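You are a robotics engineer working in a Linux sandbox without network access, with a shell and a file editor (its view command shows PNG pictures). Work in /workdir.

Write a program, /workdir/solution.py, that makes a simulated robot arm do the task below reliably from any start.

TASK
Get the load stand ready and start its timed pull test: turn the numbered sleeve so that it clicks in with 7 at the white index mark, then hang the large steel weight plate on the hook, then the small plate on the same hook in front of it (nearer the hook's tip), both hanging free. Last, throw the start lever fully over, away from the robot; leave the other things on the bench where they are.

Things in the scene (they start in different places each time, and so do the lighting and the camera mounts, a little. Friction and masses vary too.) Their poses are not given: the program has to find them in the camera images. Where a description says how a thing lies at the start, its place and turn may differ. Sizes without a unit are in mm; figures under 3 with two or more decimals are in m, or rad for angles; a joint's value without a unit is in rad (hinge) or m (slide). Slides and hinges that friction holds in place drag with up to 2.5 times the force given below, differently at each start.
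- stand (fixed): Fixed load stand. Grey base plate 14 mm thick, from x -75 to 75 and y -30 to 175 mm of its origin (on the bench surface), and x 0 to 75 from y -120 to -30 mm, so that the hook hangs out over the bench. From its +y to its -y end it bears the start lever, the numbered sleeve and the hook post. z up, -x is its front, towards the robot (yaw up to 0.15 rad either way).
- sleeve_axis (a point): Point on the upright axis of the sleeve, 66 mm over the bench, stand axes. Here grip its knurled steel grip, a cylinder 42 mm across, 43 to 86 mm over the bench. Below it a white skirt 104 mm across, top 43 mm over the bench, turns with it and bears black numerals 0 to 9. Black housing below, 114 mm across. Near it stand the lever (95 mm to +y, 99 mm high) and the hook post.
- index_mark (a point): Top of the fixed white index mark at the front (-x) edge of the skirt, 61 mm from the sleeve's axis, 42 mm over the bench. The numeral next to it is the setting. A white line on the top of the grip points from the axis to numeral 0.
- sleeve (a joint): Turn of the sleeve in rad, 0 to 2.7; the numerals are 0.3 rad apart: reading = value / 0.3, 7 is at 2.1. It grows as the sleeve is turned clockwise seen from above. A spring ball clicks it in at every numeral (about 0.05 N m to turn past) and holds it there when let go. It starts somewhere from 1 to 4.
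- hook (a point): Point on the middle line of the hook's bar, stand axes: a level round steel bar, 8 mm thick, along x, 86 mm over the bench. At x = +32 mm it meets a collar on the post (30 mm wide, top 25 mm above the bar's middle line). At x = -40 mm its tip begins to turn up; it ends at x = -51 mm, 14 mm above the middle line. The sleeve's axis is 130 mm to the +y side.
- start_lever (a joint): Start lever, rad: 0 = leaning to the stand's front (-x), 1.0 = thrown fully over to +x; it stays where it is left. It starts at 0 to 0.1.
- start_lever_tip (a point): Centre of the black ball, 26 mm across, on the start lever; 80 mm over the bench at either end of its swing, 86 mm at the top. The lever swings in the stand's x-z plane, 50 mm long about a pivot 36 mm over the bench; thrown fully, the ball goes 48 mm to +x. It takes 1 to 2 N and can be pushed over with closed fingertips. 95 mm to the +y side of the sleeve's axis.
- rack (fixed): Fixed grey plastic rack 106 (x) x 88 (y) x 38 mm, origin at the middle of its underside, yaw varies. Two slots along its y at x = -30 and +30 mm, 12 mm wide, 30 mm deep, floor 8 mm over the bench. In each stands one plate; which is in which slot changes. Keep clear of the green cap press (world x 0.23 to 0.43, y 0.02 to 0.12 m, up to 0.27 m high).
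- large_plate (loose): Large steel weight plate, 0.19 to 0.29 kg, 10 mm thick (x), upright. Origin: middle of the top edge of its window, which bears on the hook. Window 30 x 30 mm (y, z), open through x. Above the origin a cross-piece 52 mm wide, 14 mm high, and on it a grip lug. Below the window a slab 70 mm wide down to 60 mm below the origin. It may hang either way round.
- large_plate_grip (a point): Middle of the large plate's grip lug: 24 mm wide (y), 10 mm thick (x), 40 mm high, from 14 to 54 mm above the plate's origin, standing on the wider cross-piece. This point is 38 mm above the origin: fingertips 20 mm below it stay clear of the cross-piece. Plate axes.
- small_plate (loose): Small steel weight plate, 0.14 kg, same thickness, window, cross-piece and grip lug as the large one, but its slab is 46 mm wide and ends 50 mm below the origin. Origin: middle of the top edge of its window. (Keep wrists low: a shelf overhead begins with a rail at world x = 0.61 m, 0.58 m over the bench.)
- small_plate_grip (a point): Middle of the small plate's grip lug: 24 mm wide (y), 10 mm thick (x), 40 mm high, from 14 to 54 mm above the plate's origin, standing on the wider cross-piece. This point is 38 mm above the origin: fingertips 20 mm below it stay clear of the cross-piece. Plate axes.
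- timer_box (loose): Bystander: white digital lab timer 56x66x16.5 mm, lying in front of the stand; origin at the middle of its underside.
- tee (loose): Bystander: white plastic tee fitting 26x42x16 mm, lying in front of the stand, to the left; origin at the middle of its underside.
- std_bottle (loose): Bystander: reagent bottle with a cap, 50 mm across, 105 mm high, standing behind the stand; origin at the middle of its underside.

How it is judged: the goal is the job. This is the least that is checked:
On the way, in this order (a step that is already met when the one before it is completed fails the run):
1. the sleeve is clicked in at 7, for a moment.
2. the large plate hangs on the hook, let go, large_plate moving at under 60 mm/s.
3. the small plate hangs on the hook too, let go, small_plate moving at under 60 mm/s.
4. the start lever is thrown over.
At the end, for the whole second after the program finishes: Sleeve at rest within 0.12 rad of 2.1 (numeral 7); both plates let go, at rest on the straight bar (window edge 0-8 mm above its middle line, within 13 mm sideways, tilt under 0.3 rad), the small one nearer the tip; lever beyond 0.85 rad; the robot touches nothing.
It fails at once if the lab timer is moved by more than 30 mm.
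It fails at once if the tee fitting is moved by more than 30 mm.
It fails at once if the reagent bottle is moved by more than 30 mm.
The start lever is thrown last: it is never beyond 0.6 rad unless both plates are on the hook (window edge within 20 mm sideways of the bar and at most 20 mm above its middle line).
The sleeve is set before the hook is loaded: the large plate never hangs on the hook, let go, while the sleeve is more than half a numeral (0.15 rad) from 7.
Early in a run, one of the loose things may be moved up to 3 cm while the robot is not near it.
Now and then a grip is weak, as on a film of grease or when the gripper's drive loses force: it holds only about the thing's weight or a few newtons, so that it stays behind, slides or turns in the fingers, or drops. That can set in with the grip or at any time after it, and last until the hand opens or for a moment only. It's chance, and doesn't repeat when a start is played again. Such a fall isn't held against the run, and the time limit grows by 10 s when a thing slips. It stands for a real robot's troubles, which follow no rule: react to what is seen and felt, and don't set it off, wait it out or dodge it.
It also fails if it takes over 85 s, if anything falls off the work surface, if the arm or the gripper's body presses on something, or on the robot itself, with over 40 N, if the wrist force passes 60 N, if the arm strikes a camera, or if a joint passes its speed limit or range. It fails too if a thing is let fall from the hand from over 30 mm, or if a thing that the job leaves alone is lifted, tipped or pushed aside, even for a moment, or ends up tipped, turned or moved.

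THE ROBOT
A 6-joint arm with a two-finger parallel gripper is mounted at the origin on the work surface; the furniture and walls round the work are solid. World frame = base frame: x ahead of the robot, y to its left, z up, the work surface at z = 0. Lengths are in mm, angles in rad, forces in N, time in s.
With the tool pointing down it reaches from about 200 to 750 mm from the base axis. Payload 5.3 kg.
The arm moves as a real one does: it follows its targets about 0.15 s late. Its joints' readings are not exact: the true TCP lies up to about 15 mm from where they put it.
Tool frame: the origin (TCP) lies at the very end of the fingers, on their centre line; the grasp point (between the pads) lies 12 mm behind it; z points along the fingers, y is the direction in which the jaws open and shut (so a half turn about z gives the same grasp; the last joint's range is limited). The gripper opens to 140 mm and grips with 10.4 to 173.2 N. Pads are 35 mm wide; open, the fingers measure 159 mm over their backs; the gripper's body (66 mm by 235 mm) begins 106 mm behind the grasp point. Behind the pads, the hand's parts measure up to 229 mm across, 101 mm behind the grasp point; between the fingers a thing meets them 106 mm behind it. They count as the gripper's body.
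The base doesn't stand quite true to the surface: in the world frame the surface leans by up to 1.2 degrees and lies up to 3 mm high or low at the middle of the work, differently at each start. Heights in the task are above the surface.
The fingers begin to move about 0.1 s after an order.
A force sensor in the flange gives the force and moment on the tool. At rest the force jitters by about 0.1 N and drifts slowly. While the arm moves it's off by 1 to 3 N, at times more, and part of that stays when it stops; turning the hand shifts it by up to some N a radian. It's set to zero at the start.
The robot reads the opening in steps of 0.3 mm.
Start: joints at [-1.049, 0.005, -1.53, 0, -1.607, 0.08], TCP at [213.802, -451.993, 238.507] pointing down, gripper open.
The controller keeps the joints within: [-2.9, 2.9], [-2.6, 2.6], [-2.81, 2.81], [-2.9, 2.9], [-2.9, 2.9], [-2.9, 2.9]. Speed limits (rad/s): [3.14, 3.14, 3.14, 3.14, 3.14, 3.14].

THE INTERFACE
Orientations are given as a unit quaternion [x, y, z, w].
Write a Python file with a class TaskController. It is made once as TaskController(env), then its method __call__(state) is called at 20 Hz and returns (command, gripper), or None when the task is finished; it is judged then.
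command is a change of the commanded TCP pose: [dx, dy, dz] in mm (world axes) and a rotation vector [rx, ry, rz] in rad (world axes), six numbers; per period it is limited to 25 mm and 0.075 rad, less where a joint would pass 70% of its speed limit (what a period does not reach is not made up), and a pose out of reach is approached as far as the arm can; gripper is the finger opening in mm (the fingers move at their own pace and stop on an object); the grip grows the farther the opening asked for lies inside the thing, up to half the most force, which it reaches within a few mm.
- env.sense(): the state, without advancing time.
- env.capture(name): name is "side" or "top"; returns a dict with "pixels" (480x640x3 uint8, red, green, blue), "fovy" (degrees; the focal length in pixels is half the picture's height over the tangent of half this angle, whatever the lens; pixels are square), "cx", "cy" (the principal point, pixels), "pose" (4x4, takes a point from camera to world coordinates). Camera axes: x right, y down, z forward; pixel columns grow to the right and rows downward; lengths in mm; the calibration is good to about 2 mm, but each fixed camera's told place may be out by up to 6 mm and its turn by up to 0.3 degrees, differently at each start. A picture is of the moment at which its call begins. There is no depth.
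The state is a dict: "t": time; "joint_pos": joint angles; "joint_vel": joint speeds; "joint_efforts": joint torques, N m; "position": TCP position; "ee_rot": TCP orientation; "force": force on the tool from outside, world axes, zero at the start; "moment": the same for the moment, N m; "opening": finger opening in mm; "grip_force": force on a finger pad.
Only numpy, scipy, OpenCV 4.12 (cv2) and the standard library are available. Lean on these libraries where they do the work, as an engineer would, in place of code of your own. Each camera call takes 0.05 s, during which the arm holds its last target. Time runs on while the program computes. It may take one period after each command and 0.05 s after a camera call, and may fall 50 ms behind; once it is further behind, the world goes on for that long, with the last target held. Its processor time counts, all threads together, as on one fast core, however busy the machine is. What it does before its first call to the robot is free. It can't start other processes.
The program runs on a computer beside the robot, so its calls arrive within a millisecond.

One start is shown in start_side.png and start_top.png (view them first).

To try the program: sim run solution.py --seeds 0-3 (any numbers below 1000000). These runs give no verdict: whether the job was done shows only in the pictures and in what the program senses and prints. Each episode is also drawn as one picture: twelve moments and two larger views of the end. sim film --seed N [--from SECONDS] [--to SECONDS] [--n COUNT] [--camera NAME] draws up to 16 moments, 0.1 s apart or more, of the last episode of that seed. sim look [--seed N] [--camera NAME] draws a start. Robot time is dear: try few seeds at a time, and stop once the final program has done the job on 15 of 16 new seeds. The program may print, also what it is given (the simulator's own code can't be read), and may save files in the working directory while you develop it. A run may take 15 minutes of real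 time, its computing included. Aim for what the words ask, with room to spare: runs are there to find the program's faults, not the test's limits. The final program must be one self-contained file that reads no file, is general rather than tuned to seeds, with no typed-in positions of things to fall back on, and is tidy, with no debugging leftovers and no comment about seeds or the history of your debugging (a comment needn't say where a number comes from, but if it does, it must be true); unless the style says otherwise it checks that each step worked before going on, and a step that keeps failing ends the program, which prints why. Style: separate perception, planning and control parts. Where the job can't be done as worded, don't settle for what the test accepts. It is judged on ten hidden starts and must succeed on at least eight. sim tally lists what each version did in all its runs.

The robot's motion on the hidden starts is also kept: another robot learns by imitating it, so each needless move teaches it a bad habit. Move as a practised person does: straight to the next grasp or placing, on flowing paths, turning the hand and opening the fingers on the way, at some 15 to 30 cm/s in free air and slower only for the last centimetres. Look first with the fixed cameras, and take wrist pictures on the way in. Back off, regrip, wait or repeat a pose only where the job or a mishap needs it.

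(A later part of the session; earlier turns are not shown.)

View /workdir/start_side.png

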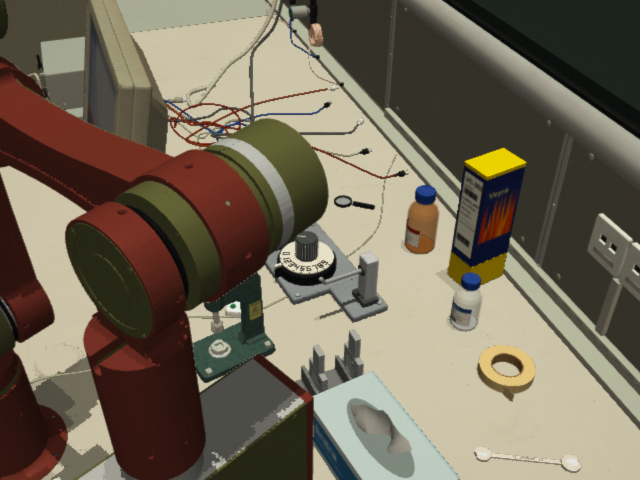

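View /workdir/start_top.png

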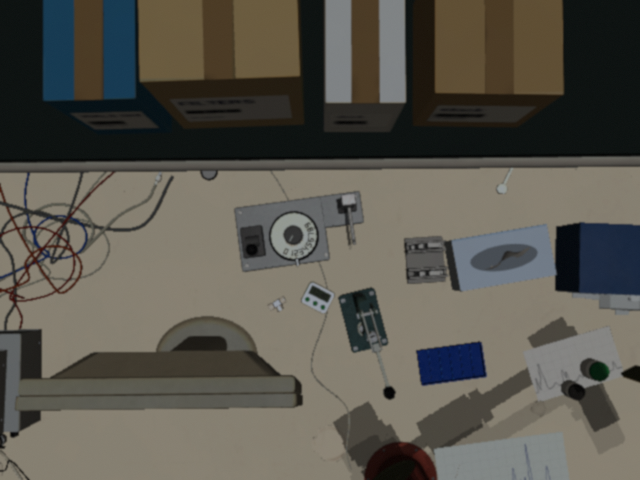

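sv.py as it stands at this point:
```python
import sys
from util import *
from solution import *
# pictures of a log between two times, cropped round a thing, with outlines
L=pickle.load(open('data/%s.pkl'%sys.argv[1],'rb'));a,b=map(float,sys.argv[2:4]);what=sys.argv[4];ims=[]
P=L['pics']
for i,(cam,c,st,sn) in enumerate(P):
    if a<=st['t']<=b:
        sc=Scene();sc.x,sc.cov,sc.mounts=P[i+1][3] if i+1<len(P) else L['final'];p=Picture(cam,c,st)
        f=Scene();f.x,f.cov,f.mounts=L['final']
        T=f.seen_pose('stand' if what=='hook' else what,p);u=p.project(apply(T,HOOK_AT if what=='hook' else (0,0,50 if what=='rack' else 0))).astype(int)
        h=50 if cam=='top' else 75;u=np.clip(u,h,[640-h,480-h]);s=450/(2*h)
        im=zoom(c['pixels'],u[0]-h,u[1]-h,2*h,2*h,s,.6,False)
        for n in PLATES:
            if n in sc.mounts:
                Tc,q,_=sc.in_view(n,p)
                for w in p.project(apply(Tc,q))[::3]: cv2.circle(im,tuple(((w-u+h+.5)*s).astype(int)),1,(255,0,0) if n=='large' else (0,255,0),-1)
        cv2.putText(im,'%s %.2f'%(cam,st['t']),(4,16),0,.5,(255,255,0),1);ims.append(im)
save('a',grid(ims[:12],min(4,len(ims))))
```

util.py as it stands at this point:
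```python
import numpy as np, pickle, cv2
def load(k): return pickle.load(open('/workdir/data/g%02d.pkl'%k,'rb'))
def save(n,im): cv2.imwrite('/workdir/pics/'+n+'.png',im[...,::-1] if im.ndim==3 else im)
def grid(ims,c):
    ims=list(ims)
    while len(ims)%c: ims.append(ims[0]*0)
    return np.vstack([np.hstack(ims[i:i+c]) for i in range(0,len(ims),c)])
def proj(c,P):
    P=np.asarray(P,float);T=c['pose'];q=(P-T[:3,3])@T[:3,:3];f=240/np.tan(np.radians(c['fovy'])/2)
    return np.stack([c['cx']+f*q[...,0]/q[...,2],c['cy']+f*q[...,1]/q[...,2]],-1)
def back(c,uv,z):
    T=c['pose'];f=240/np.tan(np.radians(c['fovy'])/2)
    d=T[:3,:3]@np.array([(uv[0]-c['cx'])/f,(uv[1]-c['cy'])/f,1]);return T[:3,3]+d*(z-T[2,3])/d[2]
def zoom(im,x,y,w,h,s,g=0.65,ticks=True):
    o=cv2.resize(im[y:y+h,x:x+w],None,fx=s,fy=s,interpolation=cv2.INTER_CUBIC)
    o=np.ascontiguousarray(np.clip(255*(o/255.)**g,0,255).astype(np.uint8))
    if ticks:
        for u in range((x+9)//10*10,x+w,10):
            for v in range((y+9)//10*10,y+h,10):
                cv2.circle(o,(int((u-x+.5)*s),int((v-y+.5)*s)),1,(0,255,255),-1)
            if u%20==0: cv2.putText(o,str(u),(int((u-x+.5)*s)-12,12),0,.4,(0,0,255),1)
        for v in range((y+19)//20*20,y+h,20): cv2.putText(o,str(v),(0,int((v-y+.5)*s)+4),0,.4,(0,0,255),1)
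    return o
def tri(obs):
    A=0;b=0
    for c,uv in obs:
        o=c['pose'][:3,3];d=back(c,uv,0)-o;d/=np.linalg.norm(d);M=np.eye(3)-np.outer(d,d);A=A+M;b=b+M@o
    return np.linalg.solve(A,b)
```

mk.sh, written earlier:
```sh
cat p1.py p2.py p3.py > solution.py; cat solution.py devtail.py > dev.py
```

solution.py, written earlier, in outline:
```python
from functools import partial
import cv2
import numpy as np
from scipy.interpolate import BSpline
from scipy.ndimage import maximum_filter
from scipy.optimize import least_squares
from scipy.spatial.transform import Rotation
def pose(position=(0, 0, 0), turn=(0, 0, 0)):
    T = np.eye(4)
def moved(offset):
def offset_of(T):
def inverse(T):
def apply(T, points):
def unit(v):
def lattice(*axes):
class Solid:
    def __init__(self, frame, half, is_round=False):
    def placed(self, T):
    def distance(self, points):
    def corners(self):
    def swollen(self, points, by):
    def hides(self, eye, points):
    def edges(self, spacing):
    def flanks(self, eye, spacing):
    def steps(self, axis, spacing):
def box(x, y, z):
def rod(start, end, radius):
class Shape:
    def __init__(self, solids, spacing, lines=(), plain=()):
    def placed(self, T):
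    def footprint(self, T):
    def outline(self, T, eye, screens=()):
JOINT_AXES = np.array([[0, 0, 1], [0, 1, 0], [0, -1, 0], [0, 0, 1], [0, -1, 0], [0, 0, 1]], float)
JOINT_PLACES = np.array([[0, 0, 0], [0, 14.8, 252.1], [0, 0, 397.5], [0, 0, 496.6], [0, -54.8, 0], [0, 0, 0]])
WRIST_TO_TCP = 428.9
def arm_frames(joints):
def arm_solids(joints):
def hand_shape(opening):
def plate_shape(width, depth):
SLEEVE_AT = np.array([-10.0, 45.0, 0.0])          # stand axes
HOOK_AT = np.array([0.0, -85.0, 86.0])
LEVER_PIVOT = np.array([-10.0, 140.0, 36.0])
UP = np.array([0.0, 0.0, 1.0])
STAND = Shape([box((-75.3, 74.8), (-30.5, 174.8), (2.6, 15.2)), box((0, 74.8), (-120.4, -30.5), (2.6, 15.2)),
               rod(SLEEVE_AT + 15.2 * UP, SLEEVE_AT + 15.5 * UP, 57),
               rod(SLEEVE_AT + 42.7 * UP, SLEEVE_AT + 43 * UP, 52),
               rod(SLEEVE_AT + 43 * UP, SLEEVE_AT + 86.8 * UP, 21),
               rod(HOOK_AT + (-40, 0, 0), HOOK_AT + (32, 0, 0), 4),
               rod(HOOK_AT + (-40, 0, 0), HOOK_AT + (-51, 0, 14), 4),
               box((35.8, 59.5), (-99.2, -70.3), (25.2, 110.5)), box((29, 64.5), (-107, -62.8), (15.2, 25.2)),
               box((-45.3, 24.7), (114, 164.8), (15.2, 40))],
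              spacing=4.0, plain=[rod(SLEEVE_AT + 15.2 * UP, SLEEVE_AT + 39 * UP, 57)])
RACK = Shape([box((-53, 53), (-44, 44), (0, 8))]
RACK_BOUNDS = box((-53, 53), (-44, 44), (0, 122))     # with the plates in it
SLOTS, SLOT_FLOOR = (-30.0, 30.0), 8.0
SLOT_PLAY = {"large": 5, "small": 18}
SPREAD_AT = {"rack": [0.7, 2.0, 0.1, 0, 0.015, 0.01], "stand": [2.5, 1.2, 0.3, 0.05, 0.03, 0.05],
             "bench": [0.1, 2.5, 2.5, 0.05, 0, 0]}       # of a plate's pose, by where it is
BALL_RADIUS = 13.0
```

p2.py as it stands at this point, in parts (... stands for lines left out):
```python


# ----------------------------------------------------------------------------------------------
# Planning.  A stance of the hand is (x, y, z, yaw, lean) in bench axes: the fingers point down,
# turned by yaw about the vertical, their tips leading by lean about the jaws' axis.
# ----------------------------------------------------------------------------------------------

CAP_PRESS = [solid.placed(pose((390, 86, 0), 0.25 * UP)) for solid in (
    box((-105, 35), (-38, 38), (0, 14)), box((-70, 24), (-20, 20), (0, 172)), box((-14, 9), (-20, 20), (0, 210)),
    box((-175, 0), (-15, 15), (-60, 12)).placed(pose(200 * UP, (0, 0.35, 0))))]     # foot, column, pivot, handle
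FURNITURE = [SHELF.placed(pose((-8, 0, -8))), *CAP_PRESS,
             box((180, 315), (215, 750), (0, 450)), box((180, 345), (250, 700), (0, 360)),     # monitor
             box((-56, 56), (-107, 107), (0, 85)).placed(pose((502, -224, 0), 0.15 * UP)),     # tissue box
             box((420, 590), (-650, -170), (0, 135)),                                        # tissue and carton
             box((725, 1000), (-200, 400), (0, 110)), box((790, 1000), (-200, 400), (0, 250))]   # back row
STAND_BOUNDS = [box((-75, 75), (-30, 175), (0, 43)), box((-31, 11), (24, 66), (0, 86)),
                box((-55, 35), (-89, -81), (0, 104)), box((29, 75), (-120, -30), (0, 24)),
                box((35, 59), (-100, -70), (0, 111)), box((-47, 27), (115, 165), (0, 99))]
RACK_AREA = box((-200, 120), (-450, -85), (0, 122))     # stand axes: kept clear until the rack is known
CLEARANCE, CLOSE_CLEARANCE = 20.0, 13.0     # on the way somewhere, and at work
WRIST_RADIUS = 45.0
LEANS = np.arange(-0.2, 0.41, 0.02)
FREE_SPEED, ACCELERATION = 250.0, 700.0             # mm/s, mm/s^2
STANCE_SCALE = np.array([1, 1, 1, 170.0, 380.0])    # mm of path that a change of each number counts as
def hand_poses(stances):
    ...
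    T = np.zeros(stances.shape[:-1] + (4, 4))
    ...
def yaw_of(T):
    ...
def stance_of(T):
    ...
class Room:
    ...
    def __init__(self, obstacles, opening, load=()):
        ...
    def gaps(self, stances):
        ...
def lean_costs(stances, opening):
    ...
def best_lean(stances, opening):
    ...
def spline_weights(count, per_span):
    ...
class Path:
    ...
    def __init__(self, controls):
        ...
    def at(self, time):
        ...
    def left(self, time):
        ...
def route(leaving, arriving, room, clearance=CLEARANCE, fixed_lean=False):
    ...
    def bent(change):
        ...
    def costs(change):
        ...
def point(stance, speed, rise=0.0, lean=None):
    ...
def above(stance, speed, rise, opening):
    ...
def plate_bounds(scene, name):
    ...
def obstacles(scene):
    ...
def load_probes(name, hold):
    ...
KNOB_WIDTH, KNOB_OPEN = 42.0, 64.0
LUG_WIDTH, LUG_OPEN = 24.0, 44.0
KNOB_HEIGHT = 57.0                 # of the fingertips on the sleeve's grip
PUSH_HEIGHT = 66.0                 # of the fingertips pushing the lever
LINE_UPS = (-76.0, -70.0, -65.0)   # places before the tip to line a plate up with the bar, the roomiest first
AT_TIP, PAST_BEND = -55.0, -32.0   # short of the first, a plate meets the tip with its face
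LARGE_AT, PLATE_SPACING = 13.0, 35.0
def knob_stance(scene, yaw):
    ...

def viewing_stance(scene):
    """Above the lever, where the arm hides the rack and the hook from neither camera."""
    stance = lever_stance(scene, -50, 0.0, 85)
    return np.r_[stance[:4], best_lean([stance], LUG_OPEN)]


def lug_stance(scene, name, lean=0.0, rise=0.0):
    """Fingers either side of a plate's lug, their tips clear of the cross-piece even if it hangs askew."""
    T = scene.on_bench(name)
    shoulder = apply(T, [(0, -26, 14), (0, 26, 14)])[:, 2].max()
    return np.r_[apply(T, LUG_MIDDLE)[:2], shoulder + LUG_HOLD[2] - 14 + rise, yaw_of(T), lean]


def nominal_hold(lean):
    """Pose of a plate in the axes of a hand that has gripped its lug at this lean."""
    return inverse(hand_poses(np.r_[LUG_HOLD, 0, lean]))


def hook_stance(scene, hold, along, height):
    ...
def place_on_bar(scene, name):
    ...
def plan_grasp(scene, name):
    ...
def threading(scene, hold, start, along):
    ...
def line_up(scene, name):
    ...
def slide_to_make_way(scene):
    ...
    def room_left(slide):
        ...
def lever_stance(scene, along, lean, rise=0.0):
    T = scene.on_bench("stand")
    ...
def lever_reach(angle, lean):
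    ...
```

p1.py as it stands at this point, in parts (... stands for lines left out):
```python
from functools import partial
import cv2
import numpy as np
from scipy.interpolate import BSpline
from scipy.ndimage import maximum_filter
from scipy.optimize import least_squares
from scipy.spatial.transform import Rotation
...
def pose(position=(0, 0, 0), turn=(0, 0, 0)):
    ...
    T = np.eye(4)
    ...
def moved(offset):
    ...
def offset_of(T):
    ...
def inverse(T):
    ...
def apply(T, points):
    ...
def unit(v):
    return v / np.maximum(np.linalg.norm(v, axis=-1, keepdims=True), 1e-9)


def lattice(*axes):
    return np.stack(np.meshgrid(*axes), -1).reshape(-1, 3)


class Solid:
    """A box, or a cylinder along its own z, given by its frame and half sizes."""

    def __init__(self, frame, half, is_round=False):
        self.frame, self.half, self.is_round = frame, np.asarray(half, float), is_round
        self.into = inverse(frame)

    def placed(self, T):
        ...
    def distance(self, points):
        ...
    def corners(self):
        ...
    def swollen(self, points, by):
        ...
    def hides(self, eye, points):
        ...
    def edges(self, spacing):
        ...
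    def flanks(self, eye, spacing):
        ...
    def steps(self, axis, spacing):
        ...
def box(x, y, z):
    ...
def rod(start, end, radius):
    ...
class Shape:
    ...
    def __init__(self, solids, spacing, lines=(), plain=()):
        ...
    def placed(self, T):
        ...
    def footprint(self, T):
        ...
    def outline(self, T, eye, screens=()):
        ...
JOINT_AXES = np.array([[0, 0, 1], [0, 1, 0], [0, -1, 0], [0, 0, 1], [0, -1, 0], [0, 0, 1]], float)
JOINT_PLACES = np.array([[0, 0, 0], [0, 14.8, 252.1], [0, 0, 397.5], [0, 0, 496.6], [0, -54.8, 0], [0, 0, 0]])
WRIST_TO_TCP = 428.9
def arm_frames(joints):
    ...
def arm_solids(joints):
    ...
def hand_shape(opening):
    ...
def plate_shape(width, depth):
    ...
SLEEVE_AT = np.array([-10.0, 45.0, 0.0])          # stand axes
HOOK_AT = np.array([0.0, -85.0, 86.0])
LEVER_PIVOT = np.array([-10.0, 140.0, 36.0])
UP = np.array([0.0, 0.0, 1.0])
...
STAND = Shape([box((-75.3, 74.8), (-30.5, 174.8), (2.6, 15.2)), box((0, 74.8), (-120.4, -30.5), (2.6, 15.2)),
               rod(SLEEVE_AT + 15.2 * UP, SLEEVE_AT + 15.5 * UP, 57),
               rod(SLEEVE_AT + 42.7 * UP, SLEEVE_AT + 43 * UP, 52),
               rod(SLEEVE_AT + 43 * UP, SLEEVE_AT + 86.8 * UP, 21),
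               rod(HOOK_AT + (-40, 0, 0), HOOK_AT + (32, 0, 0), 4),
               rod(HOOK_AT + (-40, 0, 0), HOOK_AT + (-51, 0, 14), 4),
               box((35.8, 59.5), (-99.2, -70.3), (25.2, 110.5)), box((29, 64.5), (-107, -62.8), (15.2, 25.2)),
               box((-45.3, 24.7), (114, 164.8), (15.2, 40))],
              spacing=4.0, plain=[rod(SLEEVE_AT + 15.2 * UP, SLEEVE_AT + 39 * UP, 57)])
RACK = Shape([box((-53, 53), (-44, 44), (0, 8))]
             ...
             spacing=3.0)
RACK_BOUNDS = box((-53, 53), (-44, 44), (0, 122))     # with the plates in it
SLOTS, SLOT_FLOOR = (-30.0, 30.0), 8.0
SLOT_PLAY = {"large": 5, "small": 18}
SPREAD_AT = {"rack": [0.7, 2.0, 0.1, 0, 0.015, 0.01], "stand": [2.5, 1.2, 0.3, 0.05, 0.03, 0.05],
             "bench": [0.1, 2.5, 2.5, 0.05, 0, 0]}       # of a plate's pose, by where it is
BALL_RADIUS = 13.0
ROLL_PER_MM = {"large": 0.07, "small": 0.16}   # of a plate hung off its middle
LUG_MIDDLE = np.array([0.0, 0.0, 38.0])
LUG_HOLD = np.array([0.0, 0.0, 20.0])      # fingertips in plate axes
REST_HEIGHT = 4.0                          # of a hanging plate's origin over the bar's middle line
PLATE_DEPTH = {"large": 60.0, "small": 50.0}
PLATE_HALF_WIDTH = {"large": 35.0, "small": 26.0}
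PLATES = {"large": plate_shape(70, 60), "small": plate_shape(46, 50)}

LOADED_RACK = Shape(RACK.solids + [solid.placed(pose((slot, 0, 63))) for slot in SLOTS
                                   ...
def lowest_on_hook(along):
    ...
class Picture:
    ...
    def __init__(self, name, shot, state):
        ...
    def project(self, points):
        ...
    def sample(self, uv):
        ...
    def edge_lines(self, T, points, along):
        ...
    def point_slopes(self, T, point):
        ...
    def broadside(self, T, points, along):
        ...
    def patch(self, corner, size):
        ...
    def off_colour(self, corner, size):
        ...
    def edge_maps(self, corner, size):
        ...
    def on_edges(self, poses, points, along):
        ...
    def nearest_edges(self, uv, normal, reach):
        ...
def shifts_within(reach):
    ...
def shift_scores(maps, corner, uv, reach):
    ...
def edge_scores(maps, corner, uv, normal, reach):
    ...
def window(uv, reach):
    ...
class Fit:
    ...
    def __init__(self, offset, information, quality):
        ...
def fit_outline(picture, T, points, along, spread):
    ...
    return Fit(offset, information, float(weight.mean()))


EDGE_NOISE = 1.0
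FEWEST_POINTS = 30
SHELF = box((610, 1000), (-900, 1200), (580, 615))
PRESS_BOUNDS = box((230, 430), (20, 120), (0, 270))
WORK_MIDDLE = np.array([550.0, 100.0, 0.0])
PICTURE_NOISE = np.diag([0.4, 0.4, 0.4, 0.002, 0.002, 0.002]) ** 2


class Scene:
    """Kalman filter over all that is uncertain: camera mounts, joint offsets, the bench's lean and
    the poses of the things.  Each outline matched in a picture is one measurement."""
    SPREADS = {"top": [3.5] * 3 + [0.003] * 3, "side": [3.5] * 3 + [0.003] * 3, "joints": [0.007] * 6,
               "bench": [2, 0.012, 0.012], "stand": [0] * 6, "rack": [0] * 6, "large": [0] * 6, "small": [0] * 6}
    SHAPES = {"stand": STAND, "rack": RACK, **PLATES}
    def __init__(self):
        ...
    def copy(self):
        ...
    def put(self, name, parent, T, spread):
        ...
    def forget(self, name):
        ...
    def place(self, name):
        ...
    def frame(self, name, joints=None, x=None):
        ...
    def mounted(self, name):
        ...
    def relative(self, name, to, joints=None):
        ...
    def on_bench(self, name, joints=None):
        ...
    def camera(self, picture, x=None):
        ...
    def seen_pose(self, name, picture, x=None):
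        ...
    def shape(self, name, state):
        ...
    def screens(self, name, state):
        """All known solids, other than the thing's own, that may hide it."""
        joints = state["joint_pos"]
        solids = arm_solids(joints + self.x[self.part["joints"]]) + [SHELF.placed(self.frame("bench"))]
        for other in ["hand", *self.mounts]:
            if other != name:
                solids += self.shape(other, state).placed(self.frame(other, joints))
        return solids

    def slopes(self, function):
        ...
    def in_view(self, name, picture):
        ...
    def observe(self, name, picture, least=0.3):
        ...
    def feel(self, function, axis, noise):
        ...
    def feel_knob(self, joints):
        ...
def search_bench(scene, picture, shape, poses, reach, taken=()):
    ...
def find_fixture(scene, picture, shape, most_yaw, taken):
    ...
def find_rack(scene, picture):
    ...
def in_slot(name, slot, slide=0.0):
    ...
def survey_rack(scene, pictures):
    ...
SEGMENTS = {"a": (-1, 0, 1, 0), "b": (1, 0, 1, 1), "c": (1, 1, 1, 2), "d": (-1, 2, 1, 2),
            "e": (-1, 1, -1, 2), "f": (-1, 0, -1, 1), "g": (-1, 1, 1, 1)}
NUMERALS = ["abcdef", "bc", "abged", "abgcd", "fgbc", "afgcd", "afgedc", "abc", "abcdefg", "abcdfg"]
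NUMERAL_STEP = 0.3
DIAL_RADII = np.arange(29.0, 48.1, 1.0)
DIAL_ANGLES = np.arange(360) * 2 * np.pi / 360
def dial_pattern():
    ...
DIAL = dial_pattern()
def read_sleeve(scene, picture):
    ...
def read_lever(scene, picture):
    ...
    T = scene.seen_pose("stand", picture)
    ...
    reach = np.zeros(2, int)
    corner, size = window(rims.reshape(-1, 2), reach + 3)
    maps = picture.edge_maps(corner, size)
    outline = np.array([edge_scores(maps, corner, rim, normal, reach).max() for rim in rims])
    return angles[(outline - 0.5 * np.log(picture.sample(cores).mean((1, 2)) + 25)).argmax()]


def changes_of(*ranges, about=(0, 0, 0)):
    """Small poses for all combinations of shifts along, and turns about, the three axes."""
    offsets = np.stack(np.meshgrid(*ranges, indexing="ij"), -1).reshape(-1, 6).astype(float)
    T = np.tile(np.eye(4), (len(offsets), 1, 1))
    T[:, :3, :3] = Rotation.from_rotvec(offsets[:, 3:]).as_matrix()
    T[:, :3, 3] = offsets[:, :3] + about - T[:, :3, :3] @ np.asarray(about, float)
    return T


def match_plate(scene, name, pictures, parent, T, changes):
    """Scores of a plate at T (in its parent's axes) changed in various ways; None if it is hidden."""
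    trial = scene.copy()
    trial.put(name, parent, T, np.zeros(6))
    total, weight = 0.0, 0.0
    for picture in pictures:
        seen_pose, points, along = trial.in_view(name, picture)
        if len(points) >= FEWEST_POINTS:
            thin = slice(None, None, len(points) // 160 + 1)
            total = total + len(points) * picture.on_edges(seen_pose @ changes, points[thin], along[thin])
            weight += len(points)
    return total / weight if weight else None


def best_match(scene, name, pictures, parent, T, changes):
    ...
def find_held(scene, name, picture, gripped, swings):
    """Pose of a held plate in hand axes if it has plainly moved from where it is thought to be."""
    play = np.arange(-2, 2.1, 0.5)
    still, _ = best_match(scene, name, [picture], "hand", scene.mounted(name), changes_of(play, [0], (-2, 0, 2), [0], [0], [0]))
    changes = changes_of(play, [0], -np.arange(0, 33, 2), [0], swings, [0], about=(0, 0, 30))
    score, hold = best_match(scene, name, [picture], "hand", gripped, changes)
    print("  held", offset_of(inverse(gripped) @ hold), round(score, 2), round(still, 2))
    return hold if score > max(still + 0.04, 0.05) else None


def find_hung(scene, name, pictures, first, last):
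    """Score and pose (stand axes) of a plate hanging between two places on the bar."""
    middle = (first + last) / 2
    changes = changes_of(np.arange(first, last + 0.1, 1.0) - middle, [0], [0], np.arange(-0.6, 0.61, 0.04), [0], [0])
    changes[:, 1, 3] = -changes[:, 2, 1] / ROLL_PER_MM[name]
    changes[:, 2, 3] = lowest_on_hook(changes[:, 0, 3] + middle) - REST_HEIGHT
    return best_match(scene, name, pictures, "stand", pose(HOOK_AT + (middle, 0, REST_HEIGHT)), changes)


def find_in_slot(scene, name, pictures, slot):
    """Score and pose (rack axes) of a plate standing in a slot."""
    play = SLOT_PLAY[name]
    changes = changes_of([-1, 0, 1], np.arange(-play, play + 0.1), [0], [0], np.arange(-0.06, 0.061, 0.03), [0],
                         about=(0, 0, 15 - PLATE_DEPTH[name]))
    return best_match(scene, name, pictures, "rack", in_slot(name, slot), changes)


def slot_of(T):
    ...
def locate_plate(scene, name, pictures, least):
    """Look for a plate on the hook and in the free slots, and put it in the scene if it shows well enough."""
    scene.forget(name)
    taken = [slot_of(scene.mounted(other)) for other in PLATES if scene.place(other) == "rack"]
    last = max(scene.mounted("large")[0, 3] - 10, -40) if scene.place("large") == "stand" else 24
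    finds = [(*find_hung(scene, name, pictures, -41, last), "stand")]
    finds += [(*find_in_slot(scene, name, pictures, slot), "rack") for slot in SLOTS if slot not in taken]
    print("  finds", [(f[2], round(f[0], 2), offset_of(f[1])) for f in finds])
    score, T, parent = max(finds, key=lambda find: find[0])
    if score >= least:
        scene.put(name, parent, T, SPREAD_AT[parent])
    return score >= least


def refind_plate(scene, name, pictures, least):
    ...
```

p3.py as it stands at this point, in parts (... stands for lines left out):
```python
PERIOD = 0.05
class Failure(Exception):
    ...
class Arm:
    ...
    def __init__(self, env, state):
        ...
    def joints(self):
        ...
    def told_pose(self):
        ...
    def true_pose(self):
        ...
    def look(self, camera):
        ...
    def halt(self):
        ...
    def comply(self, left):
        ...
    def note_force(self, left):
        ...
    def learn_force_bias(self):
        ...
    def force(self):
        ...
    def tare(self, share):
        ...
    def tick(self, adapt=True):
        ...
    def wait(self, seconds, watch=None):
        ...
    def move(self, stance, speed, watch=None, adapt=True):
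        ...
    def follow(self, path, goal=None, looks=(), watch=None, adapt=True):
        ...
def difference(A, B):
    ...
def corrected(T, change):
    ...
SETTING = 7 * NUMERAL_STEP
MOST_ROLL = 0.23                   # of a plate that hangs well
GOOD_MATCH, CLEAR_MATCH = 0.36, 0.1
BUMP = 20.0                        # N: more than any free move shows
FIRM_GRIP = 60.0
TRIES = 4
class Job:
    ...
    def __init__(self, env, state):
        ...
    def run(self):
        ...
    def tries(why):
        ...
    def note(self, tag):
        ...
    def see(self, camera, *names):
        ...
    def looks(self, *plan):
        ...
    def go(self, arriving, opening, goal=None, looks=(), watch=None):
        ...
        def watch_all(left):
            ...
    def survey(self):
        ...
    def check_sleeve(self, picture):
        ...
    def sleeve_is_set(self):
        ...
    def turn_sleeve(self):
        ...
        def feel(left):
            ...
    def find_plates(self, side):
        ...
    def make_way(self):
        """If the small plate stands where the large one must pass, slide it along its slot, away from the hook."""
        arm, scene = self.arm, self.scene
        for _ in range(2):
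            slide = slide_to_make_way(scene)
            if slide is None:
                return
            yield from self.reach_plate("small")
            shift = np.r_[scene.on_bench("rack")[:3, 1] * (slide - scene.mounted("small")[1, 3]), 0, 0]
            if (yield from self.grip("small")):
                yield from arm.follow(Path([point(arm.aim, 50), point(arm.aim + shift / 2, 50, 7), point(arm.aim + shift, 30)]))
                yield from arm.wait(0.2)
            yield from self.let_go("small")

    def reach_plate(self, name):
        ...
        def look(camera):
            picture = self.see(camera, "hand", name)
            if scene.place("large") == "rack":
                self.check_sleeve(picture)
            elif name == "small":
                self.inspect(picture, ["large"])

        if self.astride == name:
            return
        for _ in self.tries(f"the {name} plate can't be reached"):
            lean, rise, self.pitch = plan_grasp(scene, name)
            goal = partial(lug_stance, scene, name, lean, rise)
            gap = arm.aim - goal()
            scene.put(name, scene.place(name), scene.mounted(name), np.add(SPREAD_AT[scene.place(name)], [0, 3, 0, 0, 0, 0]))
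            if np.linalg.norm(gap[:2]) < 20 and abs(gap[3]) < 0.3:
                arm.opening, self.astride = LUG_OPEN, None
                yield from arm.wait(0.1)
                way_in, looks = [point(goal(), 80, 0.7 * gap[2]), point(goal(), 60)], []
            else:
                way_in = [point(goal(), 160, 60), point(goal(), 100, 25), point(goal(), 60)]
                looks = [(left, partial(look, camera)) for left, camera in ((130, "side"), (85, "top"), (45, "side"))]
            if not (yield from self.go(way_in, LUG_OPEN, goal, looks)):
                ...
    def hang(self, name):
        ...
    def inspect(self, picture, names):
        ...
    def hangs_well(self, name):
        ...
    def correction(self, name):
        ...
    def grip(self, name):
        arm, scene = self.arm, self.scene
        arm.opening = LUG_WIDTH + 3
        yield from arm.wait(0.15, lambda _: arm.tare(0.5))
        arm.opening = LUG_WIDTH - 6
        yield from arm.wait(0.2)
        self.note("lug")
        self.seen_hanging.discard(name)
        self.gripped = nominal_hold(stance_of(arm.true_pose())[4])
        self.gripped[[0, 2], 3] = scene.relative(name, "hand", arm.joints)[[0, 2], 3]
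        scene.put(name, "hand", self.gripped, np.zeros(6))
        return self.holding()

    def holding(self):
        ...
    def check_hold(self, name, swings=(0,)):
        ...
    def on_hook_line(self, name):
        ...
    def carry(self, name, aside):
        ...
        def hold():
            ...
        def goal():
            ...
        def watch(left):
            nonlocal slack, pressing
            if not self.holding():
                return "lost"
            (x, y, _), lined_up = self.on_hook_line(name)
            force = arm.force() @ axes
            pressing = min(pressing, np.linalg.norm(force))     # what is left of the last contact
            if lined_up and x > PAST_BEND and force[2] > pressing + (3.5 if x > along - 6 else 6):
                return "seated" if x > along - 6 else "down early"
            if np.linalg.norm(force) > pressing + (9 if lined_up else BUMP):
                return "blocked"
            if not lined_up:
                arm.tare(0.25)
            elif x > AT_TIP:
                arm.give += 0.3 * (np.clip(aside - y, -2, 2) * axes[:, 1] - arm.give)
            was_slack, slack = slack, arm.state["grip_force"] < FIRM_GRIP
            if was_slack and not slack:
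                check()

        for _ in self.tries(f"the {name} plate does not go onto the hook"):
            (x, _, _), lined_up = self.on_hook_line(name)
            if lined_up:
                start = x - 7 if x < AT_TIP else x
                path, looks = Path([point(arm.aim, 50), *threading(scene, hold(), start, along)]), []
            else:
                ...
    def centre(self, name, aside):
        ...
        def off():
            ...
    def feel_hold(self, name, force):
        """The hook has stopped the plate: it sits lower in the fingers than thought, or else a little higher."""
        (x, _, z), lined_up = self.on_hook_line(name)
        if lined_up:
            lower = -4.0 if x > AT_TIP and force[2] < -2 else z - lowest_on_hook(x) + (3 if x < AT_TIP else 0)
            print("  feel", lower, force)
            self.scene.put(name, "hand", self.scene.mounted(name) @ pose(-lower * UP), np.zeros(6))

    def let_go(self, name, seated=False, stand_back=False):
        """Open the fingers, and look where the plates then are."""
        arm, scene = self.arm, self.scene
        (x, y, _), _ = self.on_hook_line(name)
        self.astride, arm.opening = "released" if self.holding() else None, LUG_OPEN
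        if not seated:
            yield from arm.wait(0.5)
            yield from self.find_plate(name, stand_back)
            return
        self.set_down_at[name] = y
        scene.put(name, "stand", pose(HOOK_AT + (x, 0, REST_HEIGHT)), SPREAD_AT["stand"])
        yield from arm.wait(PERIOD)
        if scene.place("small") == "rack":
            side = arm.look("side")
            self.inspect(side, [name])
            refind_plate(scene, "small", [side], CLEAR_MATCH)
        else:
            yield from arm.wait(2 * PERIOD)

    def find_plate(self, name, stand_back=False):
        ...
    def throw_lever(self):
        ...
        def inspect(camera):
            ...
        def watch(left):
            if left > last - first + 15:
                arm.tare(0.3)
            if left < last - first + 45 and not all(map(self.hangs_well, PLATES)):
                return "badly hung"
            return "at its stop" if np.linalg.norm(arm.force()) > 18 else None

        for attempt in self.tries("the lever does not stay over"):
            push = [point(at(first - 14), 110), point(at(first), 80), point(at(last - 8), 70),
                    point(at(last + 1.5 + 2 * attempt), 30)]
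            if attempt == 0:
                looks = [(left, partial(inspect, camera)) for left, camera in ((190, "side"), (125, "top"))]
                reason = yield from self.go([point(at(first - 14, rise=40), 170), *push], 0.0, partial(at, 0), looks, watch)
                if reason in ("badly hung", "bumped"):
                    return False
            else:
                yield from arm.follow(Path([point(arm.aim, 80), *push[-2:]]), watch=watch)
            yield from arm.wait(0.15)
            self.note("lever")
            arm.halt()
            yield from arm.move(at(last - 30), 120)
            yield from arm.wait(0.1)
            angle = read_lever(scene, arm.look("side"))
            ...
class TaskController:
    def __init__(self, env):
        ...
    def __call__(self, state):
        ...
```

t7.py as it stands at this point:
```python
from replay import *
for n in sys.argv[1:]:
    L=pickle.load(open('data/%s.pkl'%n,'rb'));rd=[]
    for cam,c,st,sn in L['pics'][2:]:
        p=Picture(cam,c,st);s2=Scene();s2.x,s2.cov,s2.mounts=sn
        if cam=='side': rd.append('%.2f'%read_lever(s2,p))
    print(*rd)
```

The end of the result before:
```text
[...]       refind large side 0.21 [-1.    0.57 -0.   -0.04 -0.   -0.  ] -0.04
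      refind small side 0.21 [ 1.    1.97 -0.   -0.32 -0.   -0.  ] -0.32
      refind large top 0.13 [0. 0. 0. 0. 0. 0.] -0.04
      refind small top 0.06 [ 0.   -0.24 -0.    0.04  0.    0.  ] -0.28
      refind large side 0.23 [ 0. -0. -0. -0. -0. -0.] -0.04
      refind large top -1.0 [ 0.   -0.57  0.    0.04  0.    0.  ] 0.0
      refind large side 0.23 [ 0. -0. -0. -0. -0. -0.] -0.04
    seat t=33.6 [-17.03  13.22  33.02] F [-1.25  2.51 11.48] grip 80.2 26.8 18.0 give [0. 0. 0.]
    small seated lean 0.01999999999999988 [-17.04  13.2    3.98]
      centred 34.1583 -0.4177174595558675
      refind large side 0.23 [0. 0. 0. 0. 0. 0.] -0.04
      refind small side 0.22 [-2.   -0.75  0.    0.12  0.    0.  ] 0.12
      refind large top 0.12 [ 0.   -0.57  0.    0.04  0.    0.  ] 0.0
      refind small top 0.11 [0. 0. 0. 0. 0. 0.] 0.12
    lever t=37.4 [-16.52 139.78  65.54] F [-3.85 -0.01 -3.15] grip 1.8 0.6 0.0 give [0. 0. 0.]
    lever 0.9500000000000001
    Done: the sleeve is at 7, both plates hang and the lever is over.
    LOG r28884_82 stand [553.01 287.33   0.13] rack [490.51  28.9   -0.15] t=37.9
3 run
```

```bash
cd /workdir && python3 sv.py r28880_81 17 22 hook
```

View /workdir/pics/a.png

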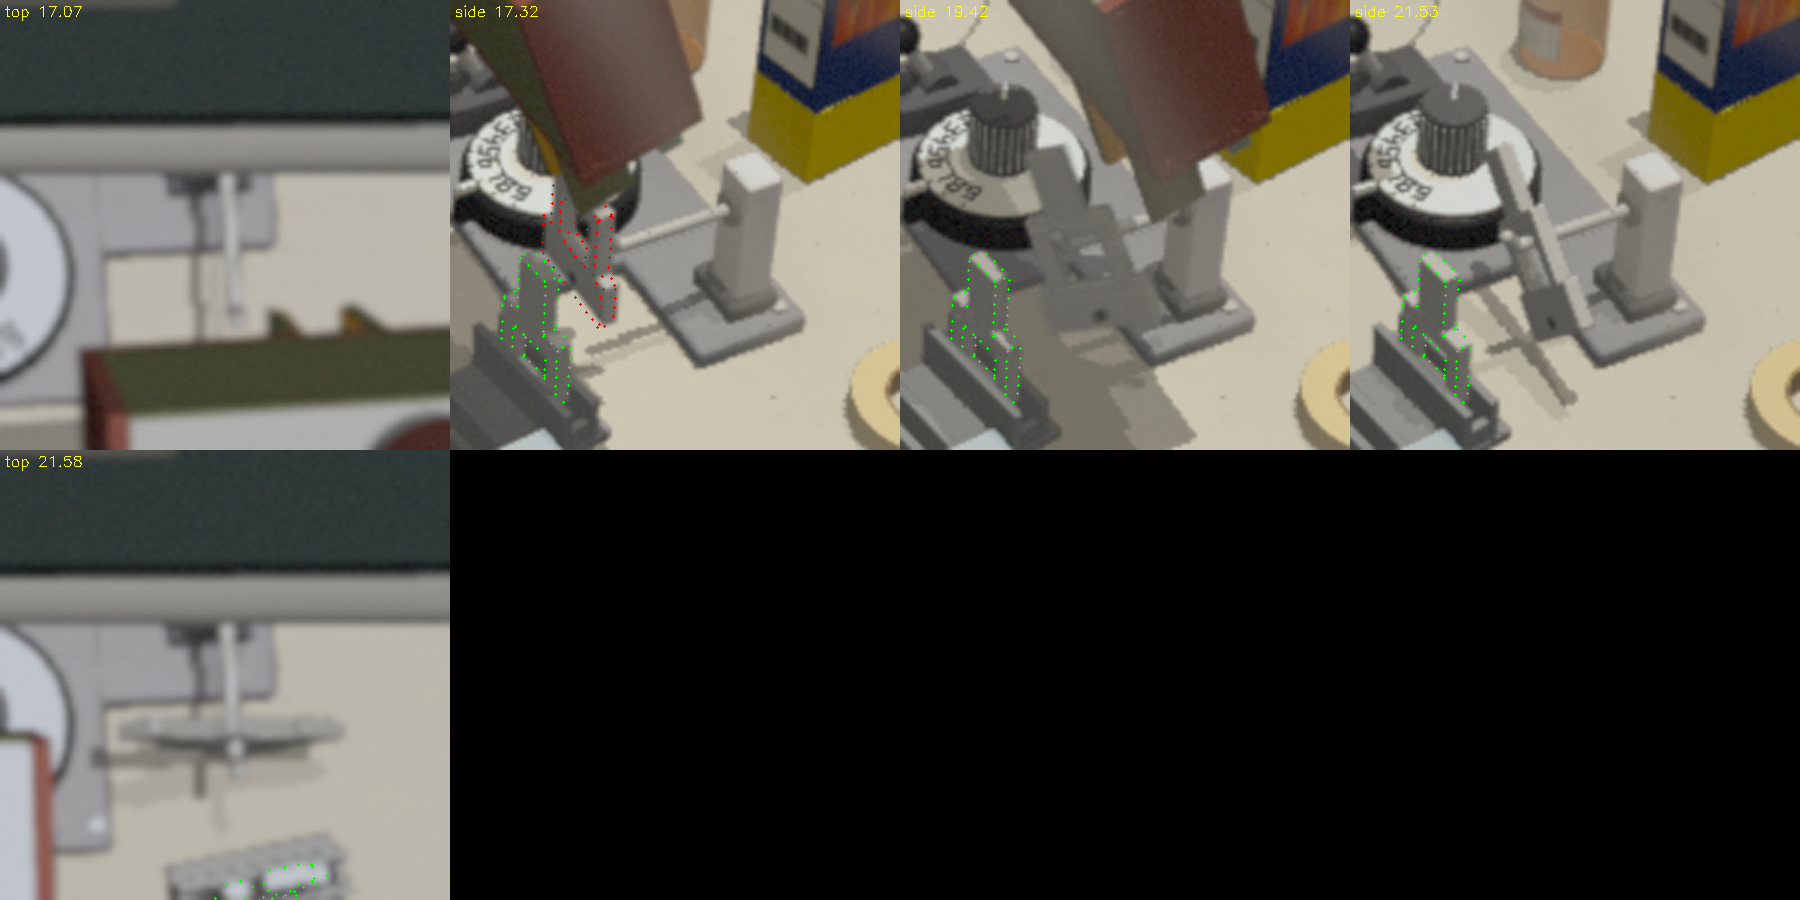

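```bash
cd /workdir && python3 - <<'E'
def rep(a,b):
    global s
    assert s.count(a)==1,a
    s=s.replace(a,b)
s=open('p2.py').read()
i=s.index('CAP_PRESS = [');j=s.index('FURNITURE =');press=s[i:j];s=s[:i]+s[j:]
i=s.index('def lug_stance(');j=s.index('def nominal_hold')
s=s[:i]+'''def gripped_pose(scene, name):
    """Pose (bench axes) of a plate once the fingers have closed on it: they right one that hangs askew."""
    if scene.place(name) == "stand":
        return scene.on_bench("stand") @ hung_poses(name, scene.mounted(name)[0, 3], 0.0)[0]
    return scene.on_bench(name)


def lug_stance(scene, name, lean=0.0, rise=0.0):
    T = gripped_pose(scene, name)
    return np.r_[apply(T, LUG_TOP)[:2], apply(T, LUG_HOLD)[2] + rise, yaw_of(T), lean]


def lug_opening(scene, name):
    return LUG_OPEN + 2 * abs(apply(inverse(gripped_pose(scene, name)) @ scene.on_bench(name), LUG_TOP)[1])


'''+s[j:]
open('p2.py','w').write(s)

s=open('p1.py').read()
rep("WORK_MIDDLE =",press+"WORK_MIDDLE =")
rep("LUG_MIDDLE = np.array([0.0, 0.0, 38.0])","LUG_TOP = np.array([0.0, 0.0, 54.0])")
rep('''ROLL_PER_MM = {"large": 0.07, "small": 0.16}   # of a plate hung off its middle
''','''MASS_DEPTH = {"large": 15.0, "small": 2.7}     # of a plate's centre of mass below its origin
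ROLL_PER_MM = {name: 1 / (depth + 4) for name, depth in MASS_DEPTH.items()}    # when hung off its middle
''')
rep('''+ [SHELF.placed(self.frame("bench"))]
''','''
        solids += [solid.placed(self.frame("bench")) for solid in (SHELF, *CAP_PRESS[1:3])]
''')
s=s.replace('self.x[self.part["joints"]]) \n','self.x[self.part["joints"]])\n')
rep('''# ----------------------------------------------------------------------------------------------
# Perception''','''def hung_poses(name, alongs, rolls):
    """Poses (stand axes) of a plate at rest on the hook, for all combinations of places and rolls."""
    T = changes_of(np.atleast_1d(alongs), [0], [0], np.atleast_1d(rolls), [0], [0])
    off_middle = np.clip(MASS_DEPTH[name] * T[:, 2, 1] / T[:, 1, 1], -11, 11)
    T[:, 2, 3] = lowest_on_hook(T[:, 0, 3]) - REST_HEIGHT
    T[:, :3, 3] += HOOK_AT + REST_HEIGHT * T[:, :3, 2] - off_middle[:, None] * T[:, :3, 1]
    return T


# ----------------------------------------------------------------------------------------------
# Perception''')
i=s.index('def changes_of(');j=s.index('def match_plate');ch=s[i:j];s=s[:i]+s[j:]
rep("class Solid:",ch+"class Solid:")
i=s.index('def find_hung(');j=s.index('def find_in_slot')
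s=s[:i]+'''def find_hung(scene, name, pictures, first, last, roll=0.0):
    """Score and pose (stand axes) of a plate hanging between two places on the bar, at about this roll."""
    T = hung_poses(name, (first + last) / 2, roll)[0]
    poses = hung_poses(name, np.arange(first, last + 0.1), roll + np.arange(-0.36, 0.37, 0.04))
    return best_match(scene, name, pictures, "stand", T, inverse(T) @ poses)


'''+s[j:]
rep('''[(*find_hung(scene, name, pictures, -41, last), "stand")]''','''[(*find_hung(scene, name, pictures, -41, last, roll), "stand") for roll in (-0.7, 0.0, 0.7)]''')
rep("max(still + 0.04, 0.05)","max(still + 0.04, 0.075)")
open('p1.py','w').write(s)

s=open('p3.py').read()
rep('''            gap = arm.aim - goal()
''','''            gap, opening = arm.aim - goal(), lug_opening(scene, name)
''')
rep("arm.opening, self.astride = LUG_OPEN, None","arm.opening, self.astride = opening, None")
rep("self.go(way_in, LUG_OPEN, goal, looks)","self.go(way_in, opening, goal, looks)")
rep('''        yield from arm.wait(0.15, lambda _: arm.tare(0.5))
        arm.opening = LUG_WIDTH - 6
''','''        yield from arm.wait(0.15, lambda _: arm.tare(0.5))
        yield from arm.wait(1.0, lambda _: arm.state["opening"] < LUG_OPEN)
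        arm.opening = LUG_WIDTH - 6
''')
rep('''scene.relative(name, "hand", arm.joints)[[0, 2], 3]''','''(inverse(arm.true_pose()) @ gripped_pose(scene, name))[[0, 2], 3]''')
rep('''            if lined_up:
                start = x - 7''','''            if lined_up:
                yield from arm.wait(0.15)
                pressing = np.linalg.norm(arm.force())
                start = x - 7''')
rep('''            yield from arm.wait(0.2)
            pressing = np.linalg.norm(arm.force())
            check(''','''            yield from arm.wait(0.1)
            pressing = np.linalg.norm(arm.force())
            check(''')
rep("pose(HOOK_AT + (x, 0, REST_HEIGHT))","hung_poses(name, x, 0.0)[0]")
open('p3.py','w').write(s)
E
sh mk.sh; cat > t20.py <<'E'
import sys,glob
from util import *
from solution import *
np.set_printoptions(precision=2,suppress=True,linewidth=220)
for f,ns in (('r28880_81',['large']),('r28646_927',['large','small']),('r28532_828',['small']),('r27148_108',['large','small']),('r27167_116',['large'])):
    L=pickle.load(open('data/%s.pkl'%f,'rb'));sc=Scene();sc.x,sc.cov,sc.mounts=L['final']
    last={p[0]:Picture(*p[:3]) for p in L['pics']}
    for n in ns:
        for pics in(['side'],['side','top']): print(f,n,pics,end='');locate_plate(sc,n,[last[k] for k in pics],.08)
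E
python3 t20.py | sed 's/np.float32//g;s/array//g;s/  */ /g'
```

```text
r28880_81 large ['side'] finds [('stand', (0.26), ([-26. , -74.79, 80.27, -0.86, 0. , 0. ])), ('stand', (-0.01), ([ 7. , -90.98, 88.23, 0.32, 0. , 0. ])), ('stand', (0.01), ([ 1. , -95.63, 81.11, 0.78, 0. , 0. ])), ('rack', (-0.03), ([-28.3 , -2. , 67.92, 0. , 0.06, 0. ]))]
r28880_81 large ['side', 'top'] finds [('stand', (0.17), ([-26. , -74.79, 80.27, -0.86, 0. , 0. ])), ('stand', (-0.02), ([ 1. , -88.77, 89.32, 0.2 , 0. , 0. ])), ('stand', (-0.0), ([-21. , -95.63, 81.11, 0.78, 0. , 0. ])), ('rack', (-0.03), ([-29., -3., 68., 0., 0., 0.]))]
r28646_927 large ['side'] finds [('stand', (0.05), ([-18. , -75.28, 79.48, -0.94, 0. , 0. ])), ('stand', (0.01), ([ 21. , -86.52, 89.89, 0.08, 0. , 0. ])), ('stand', (0.07), ([-28. , -95.99, 81.97, 0.7 , 0. , 0. ])), ('rack', (-0.03), ([-31., -5., 68., 0., 0., 0.])), ('rack', (-0.01), ([28.65, 3. , 67.98, 0. , -0.03, 0. ]))]
r28646_927 large ['side', 'top'] finds [('stand', (0.05), ([-18. , -75.28, 79.48, -0.94, 0. , 0. ])), ('stand', (0.0), ([-20., -85., 90., -0., 0., 0.])), ('stand', (0.01), ([-28. , -95.99, 81.97, 0.7 , 0. , 0. ])), ('rack', (-0.03), ([-29., -3., 68., 0., 0., 0.])), ('rack', (-0.07), ([29.65, -4. , 67.98, 0. , -0.03, 0. ]))]
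r28646_927 small ['side'] finds [('stand', (0.03), ([-21. , -79.92, 86.23, -0.86, 0. , 0. ])), ('stand', (0.02), ([ 19. , -85.54, 89.97, 0.08, 0. , 0. ])), ('stand', (0.0), ([-23. , -88.21, 88.8 , 0.5 , 0. , 0. ])), ('rack', (-0.03), ([-29.95, -2. , 57.98, 0. , 0.03, 0. ])), ('rack', (-0.04), ([27.95, 0. , 57.98, 0. , -0.03, 0. ]))]
r28646_927 small ['side', 'top'] finds [('stand', (-0.0), ([-20. , -79.75, 85.82, -0.9 , 0. , 0. ])), ('stand', (-0.0), ([ 19. , -85.54, 89.97, 0.08, 0. , 0. ])), ('stand', (-0.03), ([-40. , -89.32, 96.12, 0.7 , 0. , 0. ])), ('rack', (-0.02), ([-31.1 , 17. , 57.94, 0. , -0.06, 0. ])), ('rack', (-0.09), ([ 33.1 , -17. , 57.94, 0. , 0.06, 0. ]))]
r28532_828 small ['side'] finds [('stand', (0.2), ([-26. , -82.27, 89.16, -0.42, 0. , 0. ])), ('stand', (0.13), ([-26. , -82.64, 89.39, -0.36, 0. , 0. ])), ('stand', (0.07), ([-12. , -90.25, 85.82, 0.9 , 0. , 0. ])), ('rack', (-0.03), ([-29.95, 7. , 57.98, 0. , 0.03, 0. ])), ('rack', (-0.0), ([27.95, -2. , 57.98, 0. , -0.03, 0. ]))]
r28532_828 small ['side', 'top'] finds [('stand', (0.08), ([-26. , -82.03, 88.99, -0.46, 0. , 0. ])), ('stand', (0.08), ([-26. , -82.64, 89.39, -0.36, 0. , 0. ])), ('stand', (0.01), ([ -3. , -90.41, 85.37, 0.94, 0. , 0. ])), ('rack', (0.02), ([-31.05, -5. , 57.98, 0. , -0.03, 0. ])), ('rack', (0.02), ([27.9 , -2. , 57.94, 0. , -0.06, 0. ]))]
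r27148_108 large ['side'] finds [('stand', (0.03), ([ 17. , -73.96, 83.03, -0.62, 0. , 0. ])), ('stand', (0.28), ([ 13., -85., 90., -0., 0., 0.])), ('stand', (0.05), ([ -8. , -95.43, 80.69, 0.82, 0. , 0. ])), ('rack', (-0.02), ([-33.7 , 5. , 67.92, 0. , -0.06, 0. ])), ('rack', (-0.02), ([30.35, -3. , 67.98, 0. , 0.03, 0. ]))]
r27148_108 large ['side', 'top'] finds [('stand', (0.01), ([-19. , -74.01, 81.97, -0.7 , 0. , 0. ])), ('stand', (0.21), ([ 13., -85., 90., -0., 0., 0.])), ('stand', (0.01), ([ 18. , -94.11, 85.58, 0.5 , 0. , 0. ])), ('rack', (-0.07), ([-26.3 , -2. , 67.92, 0. , 0.06, 0. ])), ('rack', (-0.03), ([30.35, -3. , 67.98, 0. , 0.03, 0. ]))]
r27148_108 small ['side'] finds [('stand', (0.03), ([ 3. , -82.27, 89.16, -0.42, 0. , 0. ])), ('stand', (0.27), ([-22. , -86.07, 89.88, 0.16, 0. , 0. ])), ('stand', (0.06), ([ -7. , -90.08, 86.23, 0.86, 0. , 0. ])), ('rack', (-0.01), ([-33.1 , 11. , 57.94, 0. , -0.06, 0. ])), ('rack', (-0.02), ([26.9 , 14. , 57.94, 0. , -0.06, 0. ]))]
r27148_108 small ['side', 'top'] finds [('stand', (-0.0), ([ -8. , -82.77, 89.45, -0.34, 0. , 0. ])), ('stand', (0.2), ([-22. , -86.07, 89.88, 0.16, 0. , 0. ])), ('stand', (0.03), ([-22. , -88.67, 88.38, 0.58, 0. , 0. ])), ('rack', (-0.09), ([-29., 17., 58., 0., 0., 0.])), ('rack', (-0.03), ([28.9 , -7. , 57.94, 0. , -0.06, 0. ]))]
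r27167_116 large ['side'] finds [('stand', (-0.0), ([ 16. , -77.25, 86.92, -0.42, 0. , 0. ])), ('stand', (0.15), ([ 8. , -85.76, 89.97, 0.04, 0. , 0. ])), ('stand', (0.01), ([ 12. , -94.72, 79.48, 0.94, 0. , 0. ])), ('rack', (-0.02), ([-31., 5., 68., 0., 0., 0.])), ('rack', (-0.01), ([27.65, -5. , 67.98, 0. , -0.03, 0. ]))]
r27167_116 large ['side', 'top'] finds [('stand', (-0.0), ([ 16. , -77.25, 86.92, -0.42, 0. , 0. ])), ('stand', (0.15), ([ 8. , -85.76, 89.97, 0.04, 0. , 0. ])), ('stand', (0.01), ([ 12. , -94.72, 79.48, 0.94, 0. , 0. ])), ('rack', (-0.03), ([-30.35, 5. , 67.98, 0. , -0.03, 0. ])), ('rack', (0.03), ([27.65, -5. , 67.98, 0. , -0.03, 0. ]))]
```

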